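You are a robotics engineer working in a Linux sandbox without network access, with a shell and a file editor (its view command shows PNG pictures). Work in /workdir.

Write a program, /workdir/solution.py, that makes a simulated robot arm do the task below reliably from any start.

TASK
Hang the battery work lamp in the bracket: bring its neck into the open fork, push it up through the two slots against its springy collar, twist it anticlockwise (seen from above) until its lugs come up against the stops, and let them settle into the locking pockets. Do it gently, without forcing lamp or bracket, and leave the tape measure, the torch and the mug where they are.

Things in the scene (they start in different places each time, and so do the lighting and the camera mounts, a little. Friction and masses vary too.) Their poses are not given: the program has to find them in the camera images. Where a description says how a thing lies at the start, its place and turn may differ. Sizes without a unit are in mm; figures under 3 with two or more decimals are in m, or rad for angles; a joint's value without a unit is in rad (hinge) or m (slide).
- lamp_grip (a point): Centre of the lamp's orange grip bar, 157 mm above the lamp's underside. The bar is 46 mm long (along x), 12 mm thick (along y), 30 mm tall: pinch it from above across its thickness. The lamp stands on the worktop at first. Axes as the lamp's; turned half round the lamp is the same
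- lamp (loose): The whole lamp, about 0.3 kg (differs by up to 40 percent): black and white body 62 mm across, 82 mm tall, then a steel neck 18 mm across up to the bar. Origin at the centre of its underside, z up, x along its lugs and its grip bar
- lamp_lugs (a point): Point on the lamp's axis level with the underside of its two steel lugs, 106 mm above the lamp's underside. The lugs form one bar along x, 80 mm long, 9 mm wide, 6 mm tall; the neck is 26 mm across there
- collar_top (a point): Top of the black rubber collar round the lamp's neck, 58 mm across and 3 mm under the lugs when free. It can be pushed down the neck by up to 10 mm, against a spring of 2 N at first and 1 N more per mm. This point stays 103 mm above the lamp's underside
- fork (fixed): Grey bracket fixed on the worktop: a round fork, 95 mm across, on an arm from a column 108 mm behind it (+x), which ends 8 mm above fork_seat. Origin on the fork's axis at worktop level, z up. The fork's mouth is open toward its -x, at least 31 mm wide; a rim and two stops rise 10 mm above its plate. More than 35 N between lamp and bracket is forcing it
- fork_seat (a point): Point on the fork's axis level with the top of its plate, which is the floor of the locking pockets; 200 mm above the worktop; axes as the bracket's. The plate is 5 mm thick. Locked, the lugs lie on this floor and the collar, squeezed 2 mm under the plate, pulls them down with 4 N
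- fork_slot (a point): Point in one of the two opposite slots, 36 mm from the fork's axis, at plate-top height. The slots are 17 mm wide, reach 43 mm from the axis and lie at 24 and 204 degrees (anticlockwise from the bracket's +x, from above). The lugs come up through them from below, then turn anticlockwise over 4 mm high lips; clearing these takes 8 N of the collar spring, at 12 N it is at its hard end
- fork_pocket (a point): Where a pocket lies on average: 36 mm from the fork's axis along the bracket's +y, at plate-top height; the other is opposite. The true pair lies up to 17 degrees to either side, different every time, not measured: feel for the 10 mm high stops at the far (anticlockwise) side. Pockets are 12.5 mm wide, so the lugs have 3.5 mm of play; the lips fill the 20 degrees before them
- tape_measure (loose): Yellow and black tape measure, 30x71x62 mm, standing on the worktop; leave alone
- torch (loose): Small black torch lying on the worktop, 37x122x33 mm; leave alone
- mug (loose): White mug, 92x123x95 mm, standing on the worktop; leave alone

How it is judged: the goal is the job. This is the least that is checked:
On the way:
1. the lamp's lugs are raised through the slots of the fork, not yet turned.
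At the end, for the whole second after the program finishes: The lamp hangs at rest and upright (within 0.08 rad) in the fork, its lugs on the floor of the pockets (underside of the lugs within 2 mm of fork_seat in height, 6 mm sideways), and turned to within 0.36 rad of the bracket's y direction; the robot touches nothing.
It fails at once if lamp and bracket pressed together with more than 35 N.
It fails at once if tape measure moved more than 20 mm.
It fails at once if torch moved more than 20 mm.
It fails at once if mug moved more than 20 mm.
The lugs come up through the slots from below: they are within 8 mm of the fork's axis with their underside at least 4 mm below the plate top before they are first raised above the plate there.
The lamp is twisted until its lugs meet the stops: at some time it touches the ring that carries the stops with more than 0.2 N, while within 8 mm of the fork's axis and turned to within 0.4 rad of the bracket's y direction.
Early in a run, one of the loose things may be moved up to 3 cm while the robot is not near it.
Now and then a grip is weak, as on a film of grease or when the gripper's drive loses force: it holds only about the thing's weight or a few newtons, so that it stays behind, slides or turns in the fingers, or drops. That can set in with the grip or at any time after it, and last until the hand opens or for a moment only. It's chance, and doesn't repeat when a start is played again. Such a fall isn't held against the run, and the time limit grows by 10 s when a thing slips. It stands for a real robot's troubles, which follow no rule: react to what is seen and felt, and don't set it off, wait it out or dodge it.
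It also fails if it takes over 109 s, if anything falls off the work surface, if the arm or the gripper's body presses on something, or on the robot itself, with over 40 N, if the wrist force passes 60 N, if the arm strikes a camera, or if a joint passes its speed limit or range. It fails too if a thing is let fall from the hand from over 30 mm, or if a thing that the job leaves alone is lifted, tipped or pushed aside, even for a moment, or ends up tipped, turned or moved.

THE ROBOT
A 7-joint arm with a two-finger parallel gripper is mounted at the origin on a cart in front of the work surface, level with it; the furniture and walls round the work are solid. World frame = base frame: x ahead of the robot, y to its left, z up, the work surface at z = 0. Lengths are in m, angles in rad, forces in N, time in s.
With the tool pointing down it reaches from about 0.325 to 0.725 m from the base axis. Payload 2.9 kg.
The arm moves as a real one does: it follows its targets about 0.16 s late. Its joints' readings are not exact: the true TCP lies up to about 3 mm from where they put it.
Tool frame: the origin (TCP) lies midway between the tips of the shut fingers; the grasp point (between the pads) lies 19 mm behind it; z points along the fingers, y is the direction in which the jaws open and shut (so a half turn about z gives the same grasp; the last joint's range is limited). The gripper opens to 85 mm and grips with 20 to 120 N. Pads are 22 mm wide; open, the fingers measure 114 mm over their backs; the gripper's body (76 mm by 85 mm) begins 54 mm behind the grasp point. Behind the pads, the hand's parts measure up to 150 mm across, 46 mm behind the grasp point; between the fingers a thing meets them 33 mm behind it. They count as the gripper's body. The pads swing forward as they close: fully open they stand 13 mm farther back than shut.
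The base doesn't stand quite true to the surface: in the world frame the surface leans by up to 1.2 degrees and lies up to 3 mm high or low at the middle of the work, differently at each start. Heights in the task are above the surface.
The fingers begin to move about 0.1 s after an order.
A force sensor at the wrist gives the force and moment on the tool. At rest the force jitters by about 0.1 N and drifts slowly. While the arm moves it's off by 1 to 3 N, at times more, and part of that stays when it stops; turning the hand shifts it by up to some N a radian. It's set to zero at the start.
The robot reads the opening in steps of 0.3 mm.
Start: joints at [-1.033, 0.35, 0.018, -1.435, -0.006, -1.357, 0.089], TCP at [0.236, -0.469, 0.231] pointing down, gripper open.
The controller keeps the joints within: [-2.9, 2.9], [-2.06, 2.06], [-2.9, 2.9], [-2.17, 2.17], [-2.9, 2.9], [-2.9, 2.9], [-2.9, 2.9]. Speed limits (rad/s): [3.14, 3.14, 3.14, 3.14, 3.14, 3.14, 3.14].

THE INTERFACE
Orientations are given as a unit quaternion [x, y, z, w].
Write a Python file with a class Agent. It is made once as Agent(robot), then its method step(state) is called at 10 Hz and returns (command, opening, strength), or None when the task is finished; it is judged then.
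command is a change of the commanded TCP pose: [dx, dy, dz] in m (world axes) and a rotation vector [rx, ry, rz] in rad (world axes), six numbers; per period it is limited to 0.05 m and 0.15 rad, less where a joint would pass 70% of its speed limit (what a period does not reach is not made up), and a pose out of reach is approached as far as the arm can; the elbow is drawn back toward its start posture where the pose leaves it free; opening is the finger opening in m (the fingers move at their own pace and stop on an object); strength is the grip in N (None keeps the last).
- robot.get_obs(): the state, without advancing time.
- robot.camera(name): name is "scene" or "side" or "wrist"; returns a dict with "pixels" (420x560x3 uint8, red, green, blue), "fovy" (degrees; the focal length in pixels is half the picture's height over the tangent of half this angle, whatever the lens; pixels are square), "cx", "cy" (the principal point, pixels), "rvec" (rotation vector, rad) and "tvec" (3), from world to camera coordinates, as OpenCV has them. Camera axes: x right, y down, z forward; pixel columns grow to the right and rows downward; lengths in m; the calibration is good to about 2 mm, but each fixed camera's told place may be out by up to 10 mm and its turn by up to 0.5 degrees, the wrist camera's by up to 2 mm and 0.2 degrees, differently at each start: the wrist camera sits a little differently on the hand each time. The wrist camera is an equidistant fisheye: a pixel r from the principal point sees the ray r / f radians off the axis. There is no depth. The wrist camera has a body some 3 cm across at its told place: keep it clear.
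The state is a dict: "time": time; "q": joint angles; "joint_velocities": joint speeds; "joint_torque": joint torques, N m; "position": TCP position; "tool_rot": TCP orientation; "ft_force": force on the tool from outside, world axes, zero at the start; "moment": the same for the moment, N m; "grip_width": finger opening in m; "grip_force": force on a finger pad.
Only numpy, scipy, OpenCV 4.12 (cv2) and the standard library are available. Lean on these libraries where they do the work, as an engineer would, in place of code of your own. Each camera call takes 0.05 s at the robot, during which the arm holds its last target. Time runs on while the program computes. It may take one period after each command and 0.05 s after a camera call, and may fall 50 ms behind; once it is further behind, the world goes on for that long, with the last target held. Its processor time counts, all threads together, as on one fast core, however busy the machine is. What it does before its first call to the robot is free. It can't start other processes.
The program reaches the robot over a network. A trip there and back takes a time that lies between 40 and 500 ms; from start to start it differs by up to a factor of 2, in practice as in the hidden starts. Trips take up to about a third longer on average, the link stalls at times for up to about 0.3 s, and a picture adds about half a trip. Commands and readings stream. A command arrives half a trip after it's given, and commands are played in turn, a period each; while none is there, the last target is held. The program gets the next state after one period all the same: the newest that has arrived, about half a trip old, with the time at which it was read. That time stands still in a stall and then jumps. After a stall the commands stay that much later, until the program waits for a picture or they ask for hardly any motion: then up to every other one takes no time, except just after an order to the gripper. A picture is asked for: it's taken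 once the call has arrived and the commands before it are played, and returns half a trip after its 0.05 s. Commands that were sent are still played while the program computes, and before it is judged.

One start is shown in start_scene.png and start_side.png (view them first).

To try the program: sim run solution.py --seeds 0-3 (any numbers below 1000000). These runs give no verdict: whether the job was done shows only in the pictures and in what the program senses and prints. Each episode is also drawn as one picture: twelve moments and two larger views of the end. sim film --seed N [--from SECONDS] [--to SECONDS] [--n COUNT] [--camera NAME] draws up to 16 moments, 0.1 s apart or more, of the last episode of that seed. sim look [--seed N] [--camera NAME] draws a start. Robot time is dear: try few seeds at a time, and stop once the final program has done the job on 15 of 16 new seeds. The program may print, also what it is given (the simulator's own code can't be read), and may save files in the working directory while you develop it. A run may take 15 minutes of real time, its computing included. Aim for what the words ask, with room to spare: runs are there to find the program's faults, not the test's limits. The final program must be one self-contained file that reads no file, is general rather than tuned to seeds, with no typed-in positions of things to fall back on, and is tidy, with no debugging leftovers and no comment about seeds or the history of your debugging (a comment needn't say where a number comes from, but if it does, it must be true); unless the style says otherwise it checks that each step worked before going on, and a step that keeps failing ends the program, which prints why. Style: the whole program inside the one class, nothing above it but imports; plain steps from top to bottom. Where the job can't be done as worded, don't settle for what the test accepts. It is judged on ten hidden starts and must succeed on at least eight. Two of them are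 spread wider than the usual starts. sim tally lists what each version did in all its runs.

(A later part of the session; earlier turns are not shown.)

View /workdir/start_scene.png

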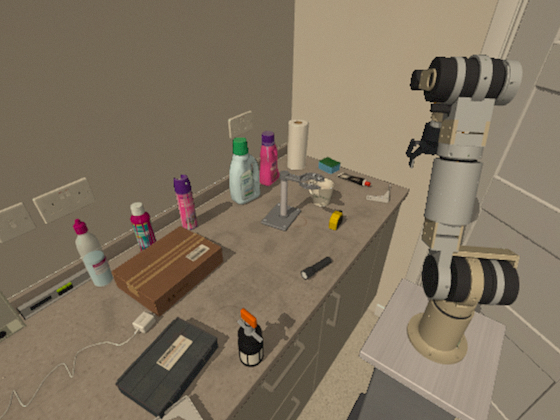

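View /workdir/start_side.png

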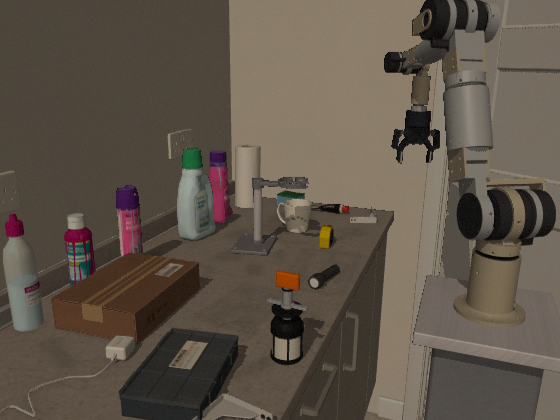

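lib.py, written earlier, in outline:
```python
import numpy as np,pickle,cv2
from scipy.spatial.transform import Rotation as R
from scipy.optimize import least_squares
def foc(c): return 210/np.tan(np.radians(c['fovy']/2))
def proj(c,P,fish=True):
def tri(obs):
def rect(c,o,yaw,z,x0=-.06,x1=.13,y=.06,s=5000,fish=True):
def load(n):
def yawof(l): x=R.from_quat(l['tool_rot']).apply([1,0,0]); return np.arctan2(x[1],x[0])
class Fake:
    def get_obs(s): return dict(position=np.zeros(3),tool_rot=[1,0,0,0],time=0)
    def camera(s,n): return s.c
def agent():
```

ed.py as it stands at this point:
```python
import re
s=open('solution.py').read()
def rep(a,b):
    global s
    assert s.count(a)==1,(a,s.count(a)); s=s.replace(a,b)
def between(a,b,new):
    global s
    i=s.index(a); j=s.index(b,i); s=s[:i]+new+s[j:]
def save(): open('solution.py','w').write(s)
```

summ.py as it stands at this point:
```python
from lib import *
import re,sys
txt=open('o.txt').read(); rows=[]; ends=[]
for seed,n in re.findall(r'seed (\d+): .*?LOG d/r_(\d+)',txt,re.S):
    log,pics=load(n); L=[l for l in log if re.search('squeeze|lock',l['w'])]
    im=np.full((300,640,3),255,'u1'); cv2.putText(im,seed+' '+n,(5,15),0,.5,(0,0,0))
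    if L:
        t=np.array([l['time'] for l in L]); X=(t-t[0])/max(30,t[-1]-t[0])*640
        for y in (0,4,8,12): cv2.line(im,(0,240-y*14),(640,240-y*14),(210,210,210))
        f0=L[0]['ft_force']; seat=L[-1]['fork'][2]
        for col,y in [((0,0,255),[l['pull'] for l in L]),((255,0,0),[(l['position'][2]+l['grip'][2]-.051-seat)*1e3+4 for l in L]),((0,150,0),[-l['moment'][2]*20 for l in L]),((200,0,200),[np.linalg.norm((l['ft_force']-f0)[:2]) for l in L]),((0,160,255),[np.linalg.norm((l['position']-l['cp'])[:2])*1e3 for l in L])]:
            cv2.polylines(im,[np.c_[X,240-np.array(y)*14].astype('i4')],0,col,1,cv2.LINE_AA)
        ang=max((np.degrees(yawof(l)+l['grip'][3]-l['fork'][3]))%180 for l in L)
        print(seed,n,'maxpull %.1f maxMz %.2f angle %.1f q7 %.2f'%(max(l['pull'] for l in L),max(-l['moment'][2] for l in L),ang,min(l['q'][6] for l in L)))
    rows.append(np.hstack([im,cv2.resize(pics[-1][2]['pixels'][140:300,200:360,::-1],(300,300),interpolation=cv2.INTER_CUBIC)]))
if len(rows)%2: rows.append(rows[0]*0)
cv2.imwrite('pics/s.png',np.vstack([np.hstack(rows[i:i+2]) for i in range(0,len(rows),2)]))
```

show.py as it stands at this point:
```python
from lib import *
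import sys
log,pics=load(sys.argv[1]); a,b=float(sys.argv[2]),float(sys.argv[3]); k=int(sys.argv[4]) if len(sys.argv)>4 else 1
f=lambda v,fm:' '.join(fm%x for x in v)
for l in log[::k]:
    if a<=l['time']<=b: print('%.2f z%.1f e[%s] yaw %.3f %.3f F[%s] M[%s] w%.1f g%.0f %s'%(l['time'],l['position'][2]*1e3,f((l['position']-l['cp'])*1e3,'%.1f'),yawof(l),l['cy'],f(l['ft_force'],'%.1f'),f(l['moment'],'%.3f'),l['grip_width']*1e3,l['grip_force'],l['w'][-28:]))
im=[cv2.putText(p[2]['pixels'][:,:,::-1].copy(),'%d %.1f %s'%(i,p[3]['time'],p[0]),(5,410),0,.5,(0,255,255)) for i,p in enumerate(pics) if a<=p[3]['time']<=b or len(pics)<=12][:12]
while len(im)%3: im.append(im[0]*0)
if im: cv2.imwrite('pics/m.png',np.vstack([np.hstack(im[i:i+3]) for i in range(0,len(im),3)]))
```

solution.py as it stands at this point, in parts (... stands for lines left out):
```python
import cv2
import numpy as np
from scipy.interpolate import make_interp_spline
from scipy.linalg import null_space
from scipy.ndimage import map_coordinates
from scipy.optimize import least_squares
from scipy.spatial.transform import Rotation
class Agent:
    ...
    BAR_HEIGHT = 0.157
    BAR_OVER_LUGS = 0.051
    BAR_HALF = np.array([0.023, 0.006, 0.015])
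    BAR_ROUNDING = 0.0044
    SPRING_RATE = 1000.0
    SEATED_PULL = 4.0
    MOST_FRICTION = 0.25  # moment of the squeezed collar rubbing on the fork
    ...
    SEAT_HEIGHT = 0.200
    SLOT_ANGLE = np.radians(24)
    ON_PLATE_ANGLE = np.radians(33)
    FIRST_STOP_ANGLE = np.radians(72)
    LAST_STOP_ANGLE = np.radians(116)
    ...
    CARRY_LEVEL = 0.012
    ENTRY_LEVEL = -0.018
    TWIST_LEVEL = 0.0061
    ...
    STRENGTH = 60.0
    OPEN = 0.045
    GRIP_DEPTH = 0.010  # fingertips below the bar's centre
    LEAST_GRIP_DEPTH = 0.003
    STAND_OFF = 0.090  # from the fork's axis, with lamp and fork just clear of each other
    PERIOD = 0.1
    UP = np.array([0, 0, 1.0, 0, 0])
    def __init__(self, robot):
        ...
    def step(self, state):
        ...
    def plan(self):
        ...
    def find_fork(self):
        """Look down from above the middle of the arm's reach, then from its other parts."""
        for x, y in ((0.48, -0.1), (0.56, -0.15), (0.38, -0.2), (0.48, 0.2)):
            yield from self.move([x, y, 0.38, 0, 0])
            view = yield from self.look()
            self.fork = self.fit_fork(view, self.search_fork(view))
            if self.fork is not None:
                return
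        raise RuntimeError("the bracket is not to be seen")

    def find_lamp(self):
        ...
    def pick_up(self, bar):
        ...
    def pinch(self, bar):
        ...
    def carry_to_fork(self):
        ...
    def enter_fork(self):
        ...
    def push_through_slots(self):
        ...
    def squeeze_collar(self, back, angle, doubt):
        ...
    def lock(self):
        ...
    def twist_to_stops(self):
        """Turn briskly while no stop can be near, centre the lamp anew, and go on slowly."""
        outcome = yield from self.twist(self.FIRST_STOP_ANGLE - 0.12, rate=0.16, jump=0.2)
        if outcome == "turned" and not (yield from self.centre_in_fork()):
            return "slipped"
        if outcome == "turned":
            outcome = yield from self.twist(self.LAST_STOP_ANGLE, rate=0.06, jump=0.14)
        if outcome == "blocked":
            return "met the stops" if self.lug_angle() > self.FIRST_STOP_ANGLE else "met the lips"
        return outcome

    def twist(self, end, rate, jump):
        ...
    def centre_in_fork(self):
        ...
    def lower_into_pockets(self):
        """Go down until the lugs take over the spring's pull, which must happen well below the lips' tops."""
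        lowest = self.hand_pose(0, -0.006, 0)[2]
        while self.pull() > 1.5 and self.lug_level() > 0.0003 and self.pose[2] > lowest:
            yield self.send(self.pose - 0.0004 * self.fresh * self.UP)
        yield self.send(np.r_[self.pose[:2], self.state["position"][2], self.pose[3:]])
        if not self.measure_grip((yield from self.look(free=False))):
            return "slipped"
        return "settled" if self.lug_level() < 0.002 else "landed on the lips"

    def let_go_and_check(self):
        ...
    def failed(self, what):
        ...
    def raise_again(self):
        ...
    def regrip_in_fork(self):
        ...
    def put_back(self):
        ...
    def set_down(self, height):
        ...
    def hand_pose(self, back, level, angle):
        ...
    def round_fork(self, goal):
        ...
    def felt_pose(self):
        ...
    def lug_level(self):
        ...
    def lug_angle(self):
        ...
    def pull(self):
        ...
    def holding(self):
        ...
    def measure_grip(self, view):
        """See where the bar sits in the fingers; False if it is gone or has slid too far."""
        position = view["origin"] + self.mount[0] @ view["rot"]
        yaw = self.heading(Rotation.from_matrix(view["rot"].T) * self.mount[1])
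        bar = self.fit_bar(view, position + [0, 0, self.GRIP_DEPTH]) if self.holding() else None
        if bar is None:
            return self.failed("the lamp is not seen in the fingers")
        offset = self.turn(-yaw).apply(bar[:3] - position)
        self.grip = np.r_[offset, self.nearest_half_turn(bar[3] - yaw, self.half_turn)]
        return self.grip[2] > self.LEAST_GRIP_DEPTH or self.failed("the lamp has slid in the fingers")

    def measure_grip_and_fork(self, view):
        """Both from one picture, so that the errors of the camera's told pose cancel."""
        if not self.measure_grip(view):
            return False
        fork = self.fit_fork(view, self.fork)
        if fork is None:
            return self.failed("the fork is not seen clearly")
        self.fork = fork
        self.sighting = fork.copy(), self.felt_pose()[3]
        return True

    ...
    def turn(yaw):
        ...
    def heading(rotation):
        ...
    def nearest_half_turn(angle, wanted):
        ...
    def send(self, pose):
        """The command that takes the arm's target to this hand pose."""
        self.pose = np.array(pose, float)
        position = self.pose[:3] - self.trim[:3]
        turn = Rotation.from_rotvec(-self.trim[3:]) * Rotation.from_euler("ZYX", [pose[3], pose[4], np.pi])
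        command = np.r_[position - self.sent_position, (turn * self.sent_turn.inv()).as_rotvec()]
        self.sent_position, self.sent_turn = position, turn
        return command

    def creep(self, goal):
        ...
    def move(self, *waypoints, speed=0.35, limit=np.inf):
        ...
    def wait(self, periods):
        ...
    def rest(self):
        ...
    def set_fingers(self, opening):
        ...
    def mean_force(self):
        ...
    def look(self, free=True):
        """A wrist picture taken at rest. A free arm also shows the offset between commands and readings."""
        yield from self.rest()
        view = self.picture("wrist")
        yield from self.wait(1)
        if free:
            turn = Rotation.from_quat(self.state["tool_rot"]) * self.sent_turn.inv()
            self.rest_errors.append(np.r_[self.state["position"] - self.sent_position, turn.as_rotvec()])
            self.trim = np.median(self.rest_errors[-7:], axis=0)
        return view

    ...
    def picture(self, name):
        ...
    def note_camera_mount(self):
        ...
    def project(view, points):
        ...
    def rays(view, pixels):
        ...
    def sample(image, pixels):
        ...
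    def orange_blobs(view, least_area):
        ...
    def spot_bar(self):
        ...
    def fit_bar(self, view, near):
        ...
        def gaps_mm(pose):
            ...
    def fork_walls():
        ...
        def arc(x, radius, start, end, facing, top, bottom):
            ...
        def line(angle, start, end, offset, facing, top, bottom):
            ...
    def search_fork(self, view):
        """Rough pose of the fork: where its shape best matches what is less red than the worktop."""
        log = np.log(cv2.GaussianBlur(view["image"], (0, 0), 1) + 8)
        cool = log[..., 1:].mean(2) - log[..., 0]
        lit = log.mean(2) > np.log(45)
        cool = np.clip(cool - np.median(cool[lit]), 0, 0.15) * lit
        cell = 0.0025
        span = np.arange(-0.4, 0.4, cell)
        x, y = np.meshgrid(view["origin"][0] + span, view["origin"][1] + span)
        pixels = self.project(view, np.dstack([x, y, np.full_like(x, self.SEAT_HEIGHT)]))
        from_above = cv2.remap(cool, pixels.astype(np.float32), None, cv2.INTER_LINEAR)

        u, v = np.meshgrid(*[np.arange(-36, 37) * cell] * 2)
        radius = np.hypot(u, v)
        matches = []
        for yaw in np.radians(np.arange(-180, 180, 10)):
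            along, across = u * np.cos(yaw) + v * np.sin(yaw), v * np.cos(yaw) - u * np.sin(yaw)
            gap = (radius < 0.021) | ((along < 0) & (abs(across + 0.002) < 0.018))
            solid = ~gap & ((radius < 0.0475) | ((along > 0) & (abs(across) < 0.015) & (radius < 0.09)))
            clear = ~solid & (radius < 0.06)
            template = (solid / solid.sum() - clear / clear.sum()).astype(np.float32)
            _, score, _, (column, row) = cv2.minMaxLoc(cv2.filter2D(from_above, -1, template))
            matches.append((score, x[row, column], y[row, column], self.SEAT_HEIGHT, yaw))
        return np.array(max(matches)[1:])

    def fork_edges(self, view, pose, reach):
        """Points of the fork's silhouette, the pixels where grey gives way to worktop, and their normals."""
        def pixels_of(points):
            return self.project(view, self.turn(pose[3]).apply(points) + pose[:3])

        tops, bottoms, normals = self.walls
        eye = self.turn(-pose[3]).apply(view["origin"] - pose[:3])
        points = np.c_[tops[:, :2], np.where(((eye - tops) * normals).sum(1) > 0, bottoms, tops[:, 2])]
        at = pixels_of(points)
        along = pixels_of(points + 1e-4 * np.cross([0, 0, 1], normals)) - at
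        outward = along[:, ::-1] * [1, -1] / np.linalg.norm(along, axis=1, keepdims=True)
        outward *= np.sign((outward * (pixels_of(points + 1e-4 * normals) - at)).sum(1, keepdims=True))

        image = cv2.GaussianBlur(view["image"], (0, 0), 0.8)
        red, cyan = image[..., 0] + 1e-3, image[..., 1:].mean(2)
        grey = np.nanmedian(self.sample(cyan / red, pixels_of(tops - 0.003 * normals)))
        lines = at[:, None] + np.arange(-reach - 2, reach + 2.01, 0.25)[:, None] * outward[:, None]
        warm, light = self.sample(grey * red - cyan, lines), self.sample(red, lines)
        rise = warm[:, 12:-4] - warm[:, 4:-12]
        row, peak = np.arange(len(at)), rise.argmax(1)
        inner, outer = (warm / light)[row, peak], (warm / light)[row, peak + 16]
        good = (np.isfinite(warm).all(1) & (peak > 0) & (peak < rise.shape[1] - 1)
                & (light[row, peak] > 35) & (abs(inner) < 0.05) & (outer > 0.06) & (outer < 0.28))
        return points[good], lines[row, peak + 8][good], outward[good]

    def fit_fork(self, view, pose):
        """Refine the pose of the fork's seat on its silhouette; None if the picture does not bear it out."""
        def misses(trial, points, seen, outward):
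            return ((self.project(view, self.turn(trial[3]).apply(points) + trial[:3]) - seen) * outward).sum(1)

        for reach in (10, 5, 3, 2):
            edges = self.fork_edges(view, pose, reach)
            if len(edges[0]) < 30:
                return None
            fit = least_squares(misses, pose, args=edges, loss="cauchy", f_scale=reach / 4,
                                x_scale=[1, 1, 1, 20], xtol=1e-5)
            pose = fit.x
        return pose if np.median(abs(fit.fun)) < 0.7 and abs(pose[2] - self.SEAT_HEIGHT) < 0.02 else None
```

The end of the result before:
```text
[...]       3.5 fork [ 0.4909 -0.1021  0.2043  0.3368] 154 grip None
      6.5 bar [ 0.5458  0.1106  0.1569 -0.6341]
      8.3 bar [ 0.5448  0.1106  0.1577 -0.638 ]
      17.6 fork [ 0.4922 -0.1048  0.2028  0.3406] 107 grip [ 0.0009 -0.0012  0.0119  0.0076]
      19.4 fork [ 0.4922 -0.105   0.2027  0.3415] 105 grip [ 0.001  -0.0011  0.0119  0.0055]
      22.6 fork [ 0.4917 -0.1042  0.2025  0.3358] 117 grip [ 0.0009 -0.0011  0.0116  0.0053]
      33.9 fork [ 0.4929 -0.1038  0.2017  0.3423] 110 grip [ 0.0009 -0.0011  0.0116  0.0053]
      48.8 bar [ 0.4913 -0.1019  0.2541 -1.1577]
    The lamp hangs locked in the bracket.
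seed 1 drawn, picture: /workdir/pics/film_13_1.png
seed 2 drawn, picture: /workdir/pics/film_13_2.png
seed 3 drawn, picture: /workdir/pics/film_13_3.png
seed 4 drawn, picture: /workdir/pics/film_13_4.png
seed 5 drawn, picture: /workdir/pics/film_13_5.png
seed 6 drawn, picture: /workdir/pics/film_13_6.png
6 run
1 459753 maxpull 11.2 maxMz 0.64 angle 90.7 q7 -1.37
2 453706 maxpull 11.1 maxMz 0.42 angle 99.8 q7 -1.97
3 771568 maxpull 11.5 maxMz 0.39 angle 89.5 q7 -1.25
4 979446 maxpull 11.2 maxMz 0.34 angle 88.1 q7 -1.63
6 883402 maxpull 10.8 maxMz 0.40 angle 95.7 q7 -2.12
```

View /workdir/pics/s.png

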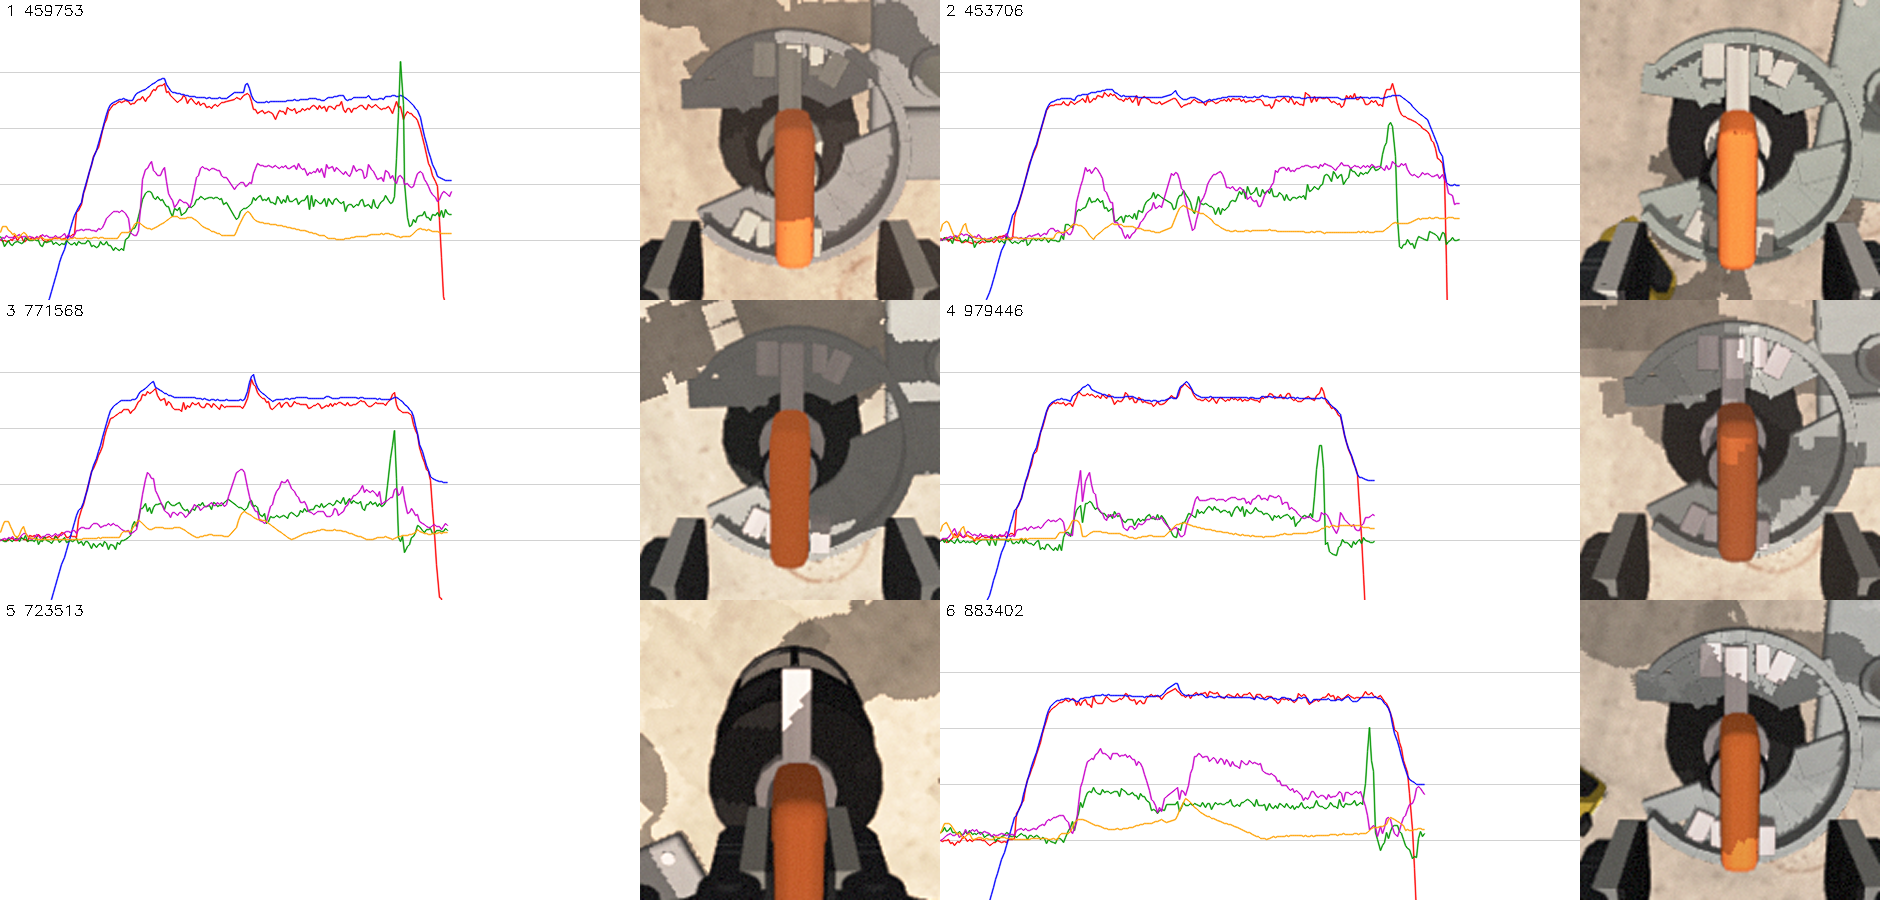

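```bash
cd /workdir; cat > a10.py <<'E'
from lib import *
import re
a=agent()
for seed,n in re.findall(r'seed (\d+): .*?LOG d/r_(\d+)',open('o.txt').read(),re.S):
    log,pics=load(n); F=log[-1]['fork']; print(seed,F,log[-1]['grip'],'min pull',min([l['pull'] for l in log if 'lower' in l['w']]+[0]))
    for p in pics:
        if p[1]=='wrist' and any(k in p[0] for k in ('push','lock','let_go')):
            v=view(a,p); f=a.fit_fork(v,F); b=a.fit_bar(v,F[:3]+[0,0,.05])
            if f is not None and b is not None: print('   ',p[0][:22].ljust(22),f,(a.turn(-yawof(p[3])).apply(b[:3]-f[:3])*1e3).round(1), R.from_quat(p[3]['tool_rot']).apply([0,0,1])[:2])
E
python3 a10.py; cat > a11.py <<'E'
from lib import *
a=agent(); ims=[]
for n,ids in (('723513',(1,2,4)),('771568',(1,2,-3))):
    log,pics=load(n); ims+=[pics[i][2]['pixels'] for i in ids]
def ch(im):
    L=np.log(cv2.GaussianBlur(im.astype('f4'),(0,0),.7)+8); f=(L[...,1]+L[...,2])/2-L[...,0]; g=L[...,2]-L[...,0]
    return np.dstack([np.clip(80+(f-np.median(f[:250]))*700,0,255).astype('u1')]*3),np.dstack([np.clip(80+(g-np.median(g[:250]))*500,0,255).astype('u1')]*3)
cv2.imwrite('pics/m.png',np.vstack([np.hstack([im[...,::-1],*ch(im)])[:300] for im in ims]))
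E
python3 a11.py; python3 show.py 723513 16 20 2; python3 a11.py
```

View /workdir/pics/m.png

```text
1 [ 0.5394 -0.0056  0.1979 -0.1335] [0.0008 0.0005 0.012  0.0022] min pull -6.57448426490631
    push_through_slots/loo [ 0.5374 -0.0055  0.1977 -0.1337] [-0.  -0.2 33.1] [0.0015 0.0024]
    lock/twist_to_stops/ce [ 0.5378 -0.0068  0.1969 -0.1255] [ 0.7  1.  58.4] [0.0024 0.0084]
    lock/lower_into_pocket [ 0.5385 -0.0075  0.1965 -0.1239] [ 2.2 -0.6 52.9] [0.0021 0.0122]
    let_go_and_check/look/ [ 0.5385 -0.0072  0.197  -0.125 ] [ 2.2 -1.5 52.2] [-0.0003  0.0122]
2 [ 0.4773 -0.1227  0.1963  0.0612] [ 0.0012 -0.0011  0.0116  0.0016] min pull -13.370792676582711
    push_through_slots/loo [ 0.4757 -0.1248  0.1969  0.0614] [-0.3 -0.6 32.7] [-0.001   0.0021]
    lock/twist_to_stops/ce [ 0.4775 -0.1253  0.1963  0.0664] [ 0.   2.5 57.1] [-0.0069  0.0077]
    lock/lower_into_pocket [ 0.4791 -0.125   0.1962  0.0664] [ 1.6  0.1 50.8] [-0.0093  0.0035]
    let_go_and_check/look/ [ 0.4792 -0.1246  0.1963  0.066 ] [ 2.   1.3 51.8] [-0.0136  0.0081]
3 [ 0.6132 -0.0576  0.1977 -0.288 ] [ 0.0006 -0.0002  0.0104  0.0073] min pull -8.125324098102917
    push_through_slots/loo [ 0.6123 -0.0588  0.1969 -0.2883] [ 0.3 -1.  33. ] [0.0002 0.0016]
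    lock/twist_to_stops/ce [ 0.6133 -0.0591  0.1984 -0.2989] [-0.9  0.7 55.9] [-0.0031  0.0083]
    lock/lower_into_pocket [ 0.6138 -0.0589  0.2009 -0.2787] [ 0.5  0.3 48. ] [-0.0043  0.0094]
    let_go_and_check/look/ [ 0.6139 -0.0589  0.1971 -0.286 ] [ 0.8  2.3 51.7] [-0.0063  0.011 ]
4 [ 0.5533 -0.0679  0.199   0.072 ] [ 0.0013 -0.0003  0.0112  0.002 ] min pull -9.150933166901723
    push_through_slots/loo [ 0.553  -0.0688  0.1986  0.0719] [ 0.1 -0.8 33.4] [0.0005 0.0013]
    lock/twist_to_stops/ce [ 0.5537 -0.0688  0.1981  0.0741] [-0.4  0.7 58. ] [-0.0008  0.0071]
    lock/lower_into_pocket [ 0.5541 -0.0688  0.198   0.0742] [ 1.4  0.  52.1] [0.0003 0.0093]
    let_go_and_check/look/ [ 0.5541 -0.0685  0.1983  0.0782] [ 1.3 -0.2 50.9] [-0.0025  0.0102]
5 [0.5245 0.348  0.1864 1.9538] [-0.0015 -0.0012  0.0105 -0.0035] min pull 0
6 [ 0.4918 -0.1024  0.2027  0.3358] [ 0.0008 -0.0011  0.0114  0.0039] min pull -6.393320036652812
    push_through_slots/loo [ 0.4917 -0.1042  0.2025  0.3359] [ 0.1 -0.8 33. ] [-0.0003  0.0088]
    lock/twist_to_stops/ce [ 0.4929 -0.1038  0.2017  0.3422] [-1.7  1.3 58.9] [-0.007   0.0113]
    lock/lower_into_pocket [ 0.4937 -0.1033  0.2015  0.3438] [ 0.7  0.9 51.9] [-0.0107  0.0118]
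    let_go_and_check/look/ [ 0.4936 -0.1029  0.2018  0.3431] [ 0.6  0.5 52.3] [-0.0138  0.0129]
16.14 z154.2 e[-0.0 0.2 7.6] yaw 0.972 0.973 F[-0.2 -0.8 -0.0] M[-0.039 0.033 0.036] w45.1 g0 pick_up/pinch/rest/wait
16.34 z148.1 e[-0.0 0.1 1.4] yaw 0.972 0.973 F[-0.1 -0.8 -0.1] M[-0.064 -0.004 0.029] w45.1 g0 pick_up/pinch/rest/wait
16.54 z146.8 e[0.0 0.1 0.2] yaw 0.973 0.973 F[0.2 -0.8 -0.0] M[-0.043 -0.010 0.038] w45.1 g0 pick_up/pinch/rest/wait
16.74 z146.4 e[-0.3 -0.0 -0.2] yaw 0.973 0.973 F[0.1 -0.5 0.1] M[-0.050 0.013 0.020] w45.1 g0 ck_up/pinch/set_fingers/wait
16.94 z146.0 e[-0.7 -0.1 -0.6] yaw 0.973 0.973 F[-0.2 -0.6 0.1] M[-0.040 0.021 0.033] w33.0 g0 ck_up/pinch/set_fingers/wait
17.14 z146.0 e[-1.1 -0.3 -0.6] yaw 0.969 0.973 F[0.8 -1.1 5.7] M[0.032 0.115 0.009] w11.0 g62 ck_up/pinch/set_fingers/wait
17.34 z146.0 e[-1.3 -0.3 -2.1] yaw 0.967 0.973 F[0.1 -0.4 3.3] M[0.042 0.126 0.004] w11.0 g62 pick_up/move
17.54 z145.8 e[-1.3 -0.2 -10.8] yaw 0.969 0.973 F[-0.2 -0.5 -0.8] M[0.022 0.103 0.017] w11.9 g13 pick_up/move
17.74 z148.1 e[0.0 0.4 -17.0] yaw 0.981 0.973 F[-0.3 -0.6 -1.5] M[0.040 0.161 0.029] w11.9 g12 pick_up/move
17.94 z155.3 e[0.0 -0.0 -11.3] yaw 0.976 0.973 F[0.1 -1.0 -1.2] M[-0.017 0.044 0.029] w11.9 g9 pick_up/look/rest/wait
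18.14 z163.9 e[0.3 -0.0 -2.7] yaw 0.974 0.973 F[0.1 -1.0 -0.6] M[-0.052 -0.002 0.035] w11.6 g13 pick_up/look/rest/wait
18.34 z166.1 e[0.4 0.1 -0.6] yaw 0.973 0.973 F[-0.0 -0.9 -0.8] M[-0.091 -0.032 0.026] w11.6 g13 pick_up/look/rest/wait
18.76 z166.6 e[0.4 0.2 0.0] yaw 0.972 0.973 F[0.0 -1.0 -0.9] M[-0.102 -0.015 0.022] w11.6 g13 put_back/look/rest/wait
18.96 z166.7 e[0.2 0.2 0.1] yaw 0.972 0.973 F[0.1 -0.6 -1.0] M[-0.066 -0.040 0.028] w11.6 g13 put_back/look/rest/wait
19.16 z166.8 e[0.1 0.1 0.2] yaw 0.973 0.973 F[0.1 -0.7 -0.8] M[-0.063 -0.033 0.033] w11.6 g13 put_back/look/rest/wait
19.57 z167.1 e[0.1 0.1 0.5] yaw 0.973 0.973 F[0.2 -0.7 -0.8] M[-0.055 -0.051 0.038] w11.6 g13 put_back/set_down/move
19.77 z167.2 e[0.1 0.1 0.6] yaw 0.972 0.973 F[0.4 -0.8 -0.8] M[-0.064 -0.047 0.017] w11.6 g13 put_back/set_down/move
19.98 z167.2 e[-0.0 0.0 0.6] yaw 0.973 0.973 F[0.3 -0.8 -0.8] M[-0.059 -0.045 0.027] w11.6 g13 put_back/set_down/move
```

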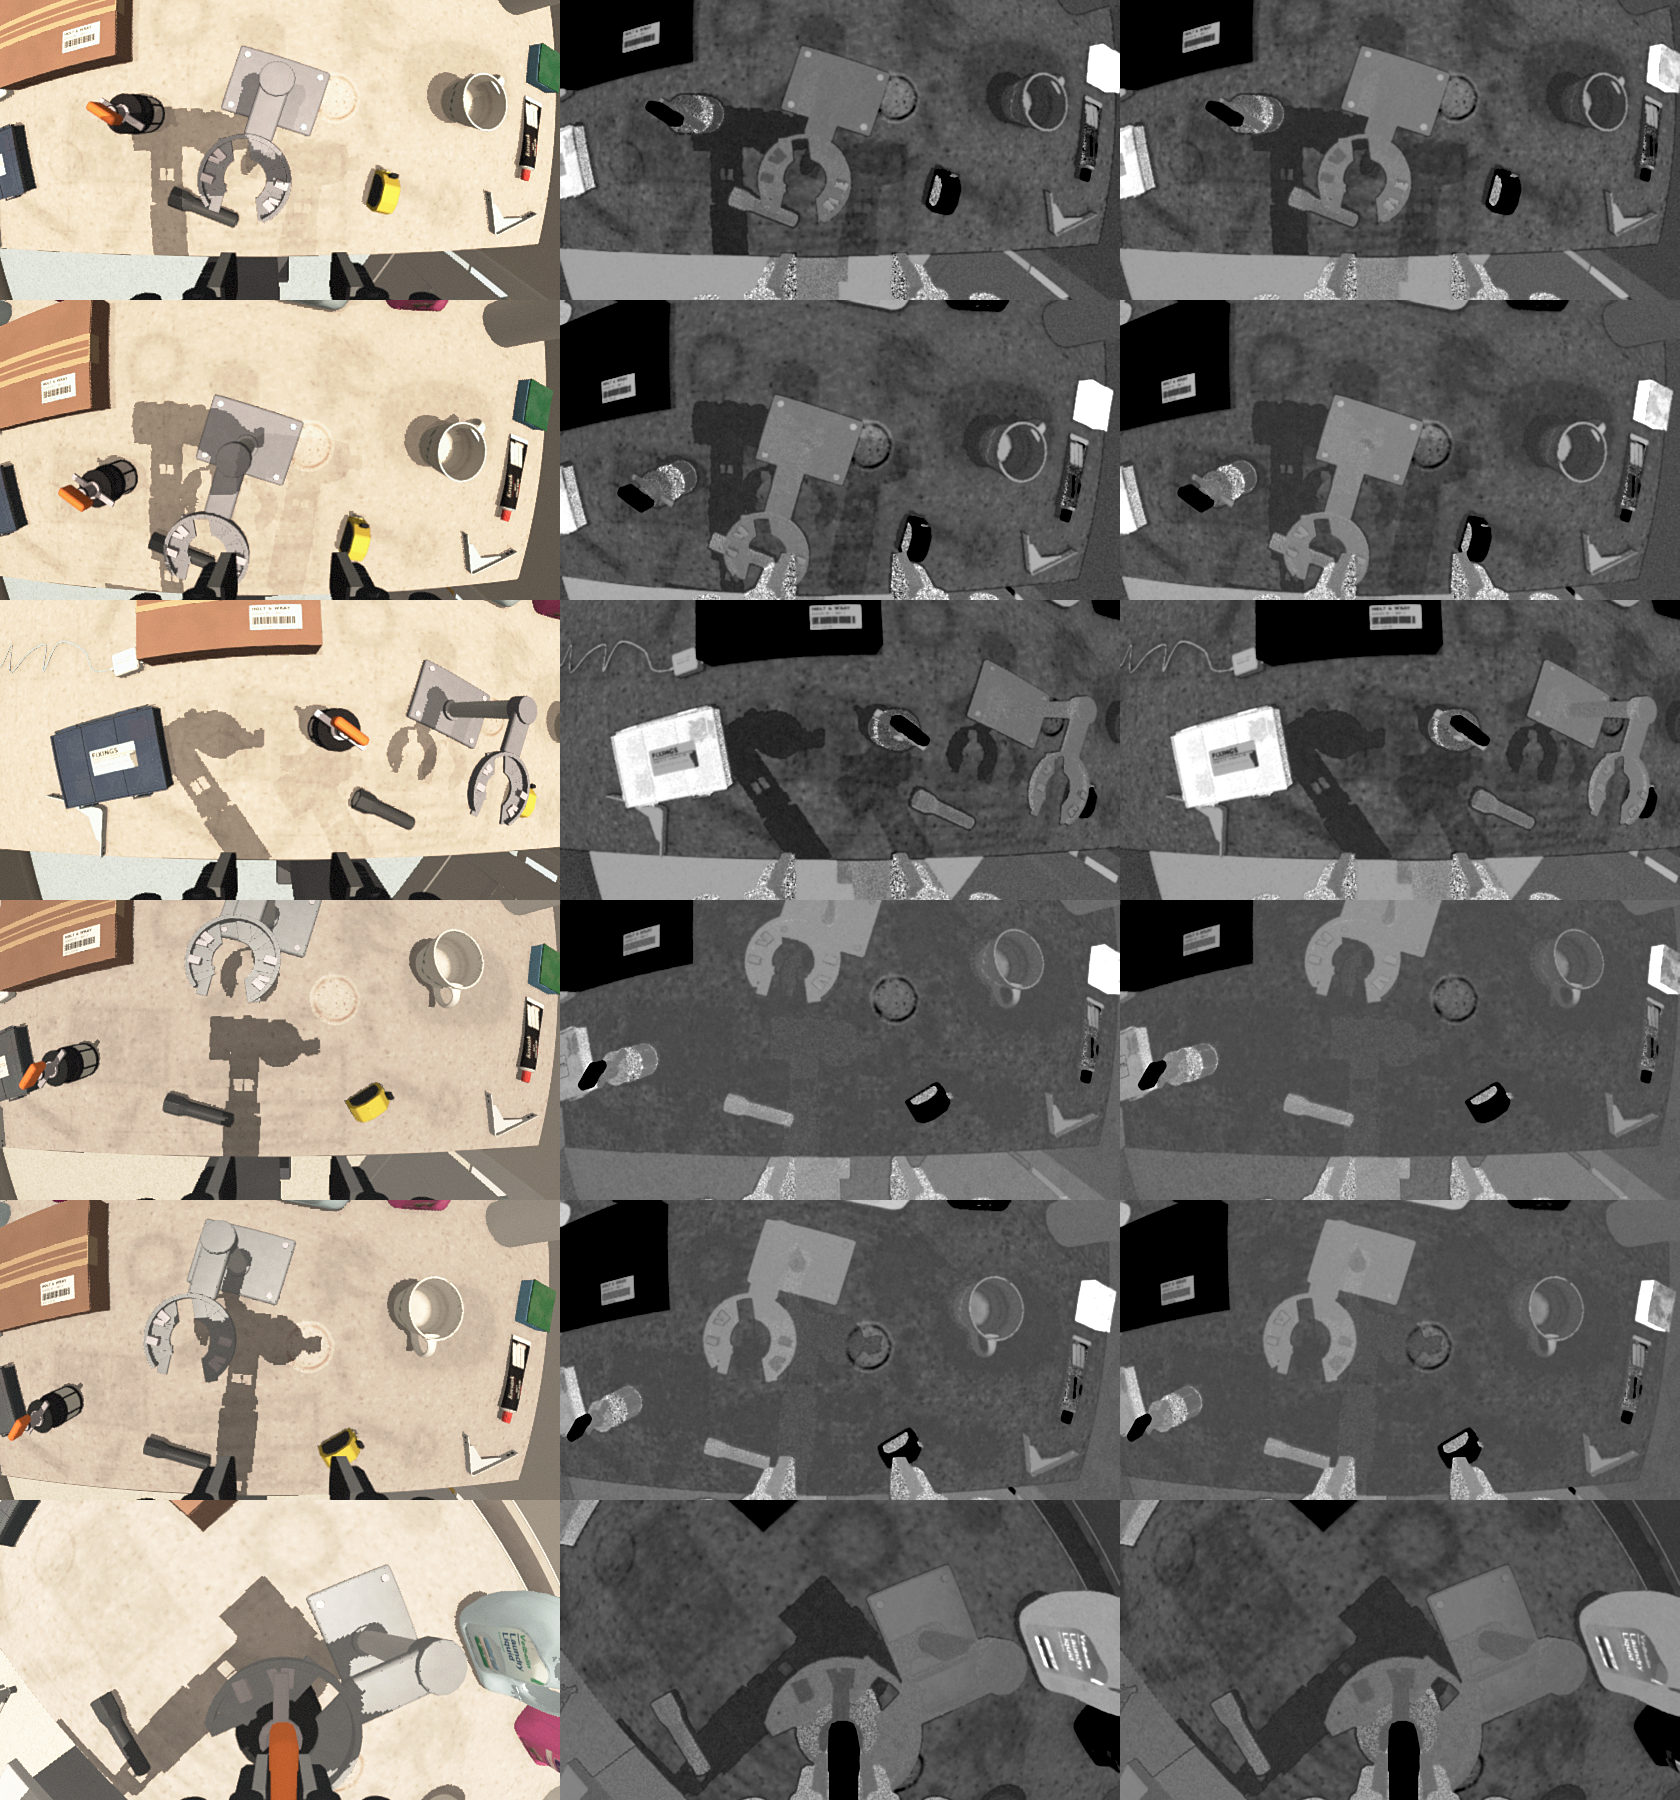

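```bash
cd /workdir; python3 - <<'E'
from ed import *
rep('''turn = Rotation.from_rotvec(-self.trim[3:]) * Rotation.from_euler("ZYX", [pose[3], pose[4], np.pi])''','''turn = Rotation.from_euler("ZYX", [pose[3], pose[4], np.pi]) * Rotation.from_rotvec(-self.trim[3:])''')
rep('''turn = Rotation.from_quat(self.state["tool_rot"]) * self.sent_turn.inv()''','''turn = self.sent_turn.inv() * Rotation.from_quat(self.state["tool_rot"])''')
rep('''((0.48, -0.1), (0.56, -0.15), (0.38, -0.2), (0.48, 0.2))''','''((0.49, -0.1), (0.57, -0.15), (0.39, -0.2), (0.49, 0.2))''')
rep('''            self.fork = self.fit_fork(view, self.search_fork(view))
            if self.fork is not None:
                return
''','''            for guess in self.search_fork(view):
                self.fork = self.fit_fork(view, guess, least_edges=90)
                if self.fork is not None:
                    self.sighting = self.fork.copy(), self.pose[3]
                    return
''')
rep('''        if fork is None:
            return self.failed("the fork is not seen clearly")
        self.fork = fork
        self.sighting = fork.copy(), self.felt_pose()[3]
        return True''','''        if fork is not None:  # otherwise the last sighting stands
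            self.fork = fork
            self.sighting = fork.copy(), self.pose[3]
        return True''')
rep('"""Rough pose of the fork: where its shape best matches what is less red than the worktop."""','"""Rough poses of the fork, likeliest first: where its shape matches what is bluer than the worktop."""')
rep('cool = log[..., 1:].mean(2) - log[..., 0]','cool = log[..., 2] - log[..., 0]')
rep('0, 0.15) * lit','0, 0.1) * lit')
rep('''        return np.array(max(matches)[1:])
''','''        guesses = []
        for guess in np.array(sorted(matches, reverse=True))[:, 1:]:
            if all(np.linalg.norm((guess - other) / [0.02, 0.02, 1, 0.25]) > 1 for other in guesses):
                guesses.append(guess)
        return guesses[:10]
''')
between('''        red, cyan = image''','''        rise =''','''        def colours(pixels):
            return np.stack([self.sample(channel, pixels) for channel in cv2.split(image)], axis=-1) + 1e-3

        def hue(pixels):
            found = colours(pixels)
            found = found[np.isfinite(found).all(1) & (found.mean(1) > 35)]
            middle = np.median(found / found.sum(1, keepdims=True), axis=0) if len(found) else np.ones(3)
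            return middle / np.linalg.norm(middle)

        # Along this colour axis the bracket reads zero, in light or shade, and the worktop reads positive.
        grey, worktop = hue(pixels_of(tops - 0.003 * normals)), hue(at + (reach + 4) * outward)
        axis = worktop - (worktop @ grey) * grey
        axis /= np.linalg.norm(axis) + 1e-9
        lines = at[:, None] + np.arange(-reach - 2, reach + 2.01, 0.25)[:, None] * outward[:, None]
        profiles = colours(lines)
        warm, light = profiles @ axis, profiles.mean(2)
''')
rep('(abs(inner) < 0.05) & (outer > 0.06) & (outer < 0.28))','(abs(inner) < 0.045) & (outer > inner + 0.035) & (outer < 0.28))')
rep('def fit_fork(self, view, pose):','def fit_fork(self, view, pose, least_edges=45):')
rep('''            if len(edges[0]) < 30:
''','''            if len(edges[0]) < 20:
''')
rep('''        return pose if np.median(abs(fit.fun)) < 0.7 and abs(pose[2] - self.SEAT_HEIGHT) < 0.02 else None''','''        matched = np.count_nonzero(abs(fit.fun) < 0.8)
        return pose if matched >= least_edges and abs(pose[2] - self.SEAT_HEIGHT) < 0.02 else None''')
rep('''        while self.pull() > 1.5 and self.lug_level() > 0.0003 and self.pose[2] > lowest:
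            yield self.send(self.pose - 0.0004 * self.fresh * self.UP)
        yield self.send(np.r_[self.pose[:2], self.state["position"][2], self.pose[3:]])
''','''        while self.pull() > 1.5 and self.lug_level() > 0.0012 and self.pose[2] > lowest:
            yield self.send(self.pose - 0.0003 * self.fresh * self.UP)
        level = 0.0005 if self.pull() > 1.5 else self.lug_level() + 0.0005
        yield self.send(np.r_[self.pose[:2], self.hand_pose(0, level, 0)[2], self.pose[3:]])
''')
rep('rate=0.06, jump=0.14','rate=0.05, jump=0.13')
rep('''        return self.grip[2] > self.LEAST''','''        if self.state["grip_force"] < self.STRENGTH / 2:
            return self.failed("the grip has gone weak")
        return self.grip[2] > self.LEAST''')
rep('False if it is gone or has slid too far','False if it is gone, loosely held or has slid too far')
save()
w=open('wrap.txt').read().replace("fit_fork(s, v, p)","fit_fork(s, v, p, **k)").replace("super().fit_fork(v, p)","super().fit_fork(v, p, **k)"); open('wrap.txt','w').write(w)
E
cat > a12.py <<'E'
from lib import *
import glob
a=agent()
def cnt(v,f):
    P,s,o=a.fork_edges(v,f,2); r=((a.project(v,a.turn(f[3]).apply(P)+f[:3])-s)*o).sum(1); return len(r),int((abs(r)<.8).sum())
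for fn in sorted(glob.glob('d/r_*')):
    log,pics=load(fn[4:10]); print(fn); F=log[-1]['fork']
    for p in pics:
        if p[1]!='wrist': continue
        v=view(a,p)
        if 'find_fork' in p[0]:
            r=[(i,a.fit_fork(v,g,least_edges=10)) for i,g in enumerate(a.search_fork(v))]
            print('  survey',[(i,f.round(3).tolist(),cnt(v,f)) for i,f in r if f is not None])
        elif any(k in p[0] for k in ('carry','enter','push','centre')):
            f=a.fit_fork(v,F); print('  ',p[0][:8],f,None if f is None else cnt(v,f))
E
python3 a12.py
```

```text
d/r_453706.pkl
  survey [(0, [0.475, -0.122, 0.197, 0.065], (154, 153)), (1, [0.475, -0.122, 0.197, 0.065], (154, 153)), (2, [0.475, -0.122, 0.197, -0.263], (97, 92)), (5, [0.582, -0.108, 0.193, -2.867], (51, 35))]
   carry_to [ 0.4759 -0.1255  0.1969  0.0646] (110, 105)
   enter_fo [ 0.4758 -0.1257  0.1966  0.0652] (107, 97)
   push_thr [ 0.4758 -0.1248  0.1967  0.0612] (103, 92)
   lock/twi [ 0.4776 -0.1254  0.1964  0.065 ] (127, 107)
d/r_459753.pkl
  survey [(0, [0.538, -0.004, 0.199, -0.15], (177, 174)), (1, [0.538, -0.004, 0.199, -0.611], (91, 85)), (2, [0.538, -0.004, 0.199, -0.149], (177, 174)), (4, [0.538, -0.004, 0.199, -0.797], (82, 76)), (8, [0.625, -0.05, 0.208, 2.392], (55, 34))]
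   carry_to [ 0.5373 -0.0057  0.1978 -0.1299] (107, 97)
   enter_fo [ 0.5373 -0.006   0.1979 -0.1289] (104, 93)
   push_thr [ 0.5374 -0.0055  0.1977 -0.1347] (136, 123)
   lock/twi [ 0.5378 -0.0068  0.1968 -0.1293] (131, 106)
d/r_723513.pkl
  survey [(0, [0.489, -0.069, 0.196, -0.317], (145, 133)), (1, [0.489, -0.069, 0.196, -0.071], (100, 92)), (2, [0.489, -0.07, 0.196, -0.766], (89, 77)), (8, [0.241, 0.06, 0.192, 2.733], (32, 25))]
  survey [(0, [0.489, -0.069, 0.196, -0.324], (140, 125)), (1, [0.537, -0.119, 0.185, 0.273], (50, 33)), (7, [0.608, -0.117, 0.187, 2.698], (61, 44))]
  survey [(0, [0.491, -0.07, 0.197, -0.341], (147, 132)), (2, [0.202, -0.185, 0.182, -0.017], (41, 30)), (4, [0.491, -0.07, 0.197, -0.341], (146, 132)), (6, [0.326, -0.281, 0.22, 1.74], (20, 16)), (8, [0.325, -0.279, 0.215, 2.201], (27, 21))]
  survey [(0, [0.484, -0.075, 0.187, -0.282], (154, 118)), (1, [0.484, -0.075, 0.188, -0.282], (154, 119)), (3, [0.524, 0.348, 0.188, 1.993], (35, 26)), (4, [0.525, 0.347, 0.187, 1.509], (30, 23)), (6, [0.473, 0.375, 0.199, 0.972], (28, 17)), (7, [0.524, 0.346, 0.196, 1.091], (21, 15)), (9, [0.484, -0.075, 0.188, -0.281], (154, 119))]
   carry_to None None
   carry_to None None
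   carry_to None None
d/r_771568.pkl
  survey [(0, [0.613, -0.058, 0.2, -0.29], (114, 106)), (1, [0.613, -0.058, 0.2, -0.517], (87, 72)), (2, [0.613, -0.058, 0.2, -0.29], (114, 106)), (3, [0.613, -0.058, 0.2, -1.092], (65, 52)), (4, [0.664, -0.095, 0.194, 3.038], (36, 22)), (7, [0.667, -0.096, 0.197, -3.249], (34, 24)), (9, [0.657, -0.011, 0.22, -1.8], (34, 20))]
  survey [(0, [0.613, -0.058, 0.199, -0.286], (154, 146)), (1, [0.613, -0.058, 0.199, -0.286], (154, 147)), (2, [0.613, -0.058, 0.199, -0.447], (112, 99)), (3, [0.663, -0.104, 0.182, 0.382], (47, 29)), (7, [0.703, -0.114, 0.192, 2.656], (39, 26))]
   carry_to [ 0.6125 -0.0593  0.1971 -0.2881] (107, 92)
   enter_fo [ 0.6127 -0.0596  0.197  -0.2886] (105, 88)
   push_thr [ 0.6124 -0.0588  0.197  -0.2876] (97, 92)
   lock/twi [ 0.6134 -0.059   0.198  -0.2958] (88, 73)
d/r_883402.pkl
  survey [(0, [0.491, -0.102, 0.204, 0.336], (154, 149)), (1, [0.491, -0.102, 0.204, 0.014], (97, 94)), (2, [0.491, -0.102, 0.204, 0.73], (100, 92)), (4, [0.558, -0.116, 0.195, 1.699], (33, 20)), (7, [0.586, -0.074, 0.193, -2.742], (42, 29))]
   carry_to [ 0.4922 -0.1048  0.2029  0.3394] (112, 107)
   enter_fo [ 0.4922 -0.105   0.2028  0.3418] (105, 94)
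   push_thr [ 0.4917 -0.1042  0.2025  0.3356] (127, 113)
   lock/twi [ 0.4929 -0.1038  0.2018  0.3398] (122, 99)
d/r_939473.pkl
  survey [(0, [0.541, -0.223, 0.198, 0.217], (167, 165)), (1, [0.541, -0.223, 0.197, 0.565], (103, 99)), (2, [0.541, -0.223, 0.197, 1.003], (81, 77)), (3, [0.541, -0.223, 0.198, 0.218], (167, 165)), (6, [0.554, -0.151, 0.202, -0.675], (4, 1)), (7, [0.606, -0.239, 0.212, 1.724], (47, 33)), (8, [0.359, -0.056, 0.198, -3.207], (30, 24))]
   carry_to [ 0.5431 -0.2263  0.1997  0.2171] (108, 103)
   enter_fo [ 0.5431 -0.2264  0.1996  0.2173] (105, 97)
   push_thr [ 0.5428 -0.2256  0.1996  0.211 ] (123, 97)
d/r_979446.pkl
  survey [(0, [0.553, -0.067, 0.2, 0.071], (142, 140)), (1, [0.553, -0.067, 0.2, 0.071], (142, 140)), (2, [0.553, -0.067, 0.2, 0.41], (93, 86)), (3, [0.553, -0.068, 0.201, -0.566], (71, 64)), (4, [0.632, -0.073, 0.189, 2.587], (45, 31))]
   carry_to [ 0.5532 -0.0689  0.1996  0.0792] (108, 93)
   enter_fo [ 0.5533 -0.0693  0.1993  0.0809] (100, 92)
   push_thr [ 0.553  -0.0688  0.1987  0.0717] (127, 110)
   lock/twi [ 0.5537 -0.0688  0.1981  0.0726] (133, 95)
```

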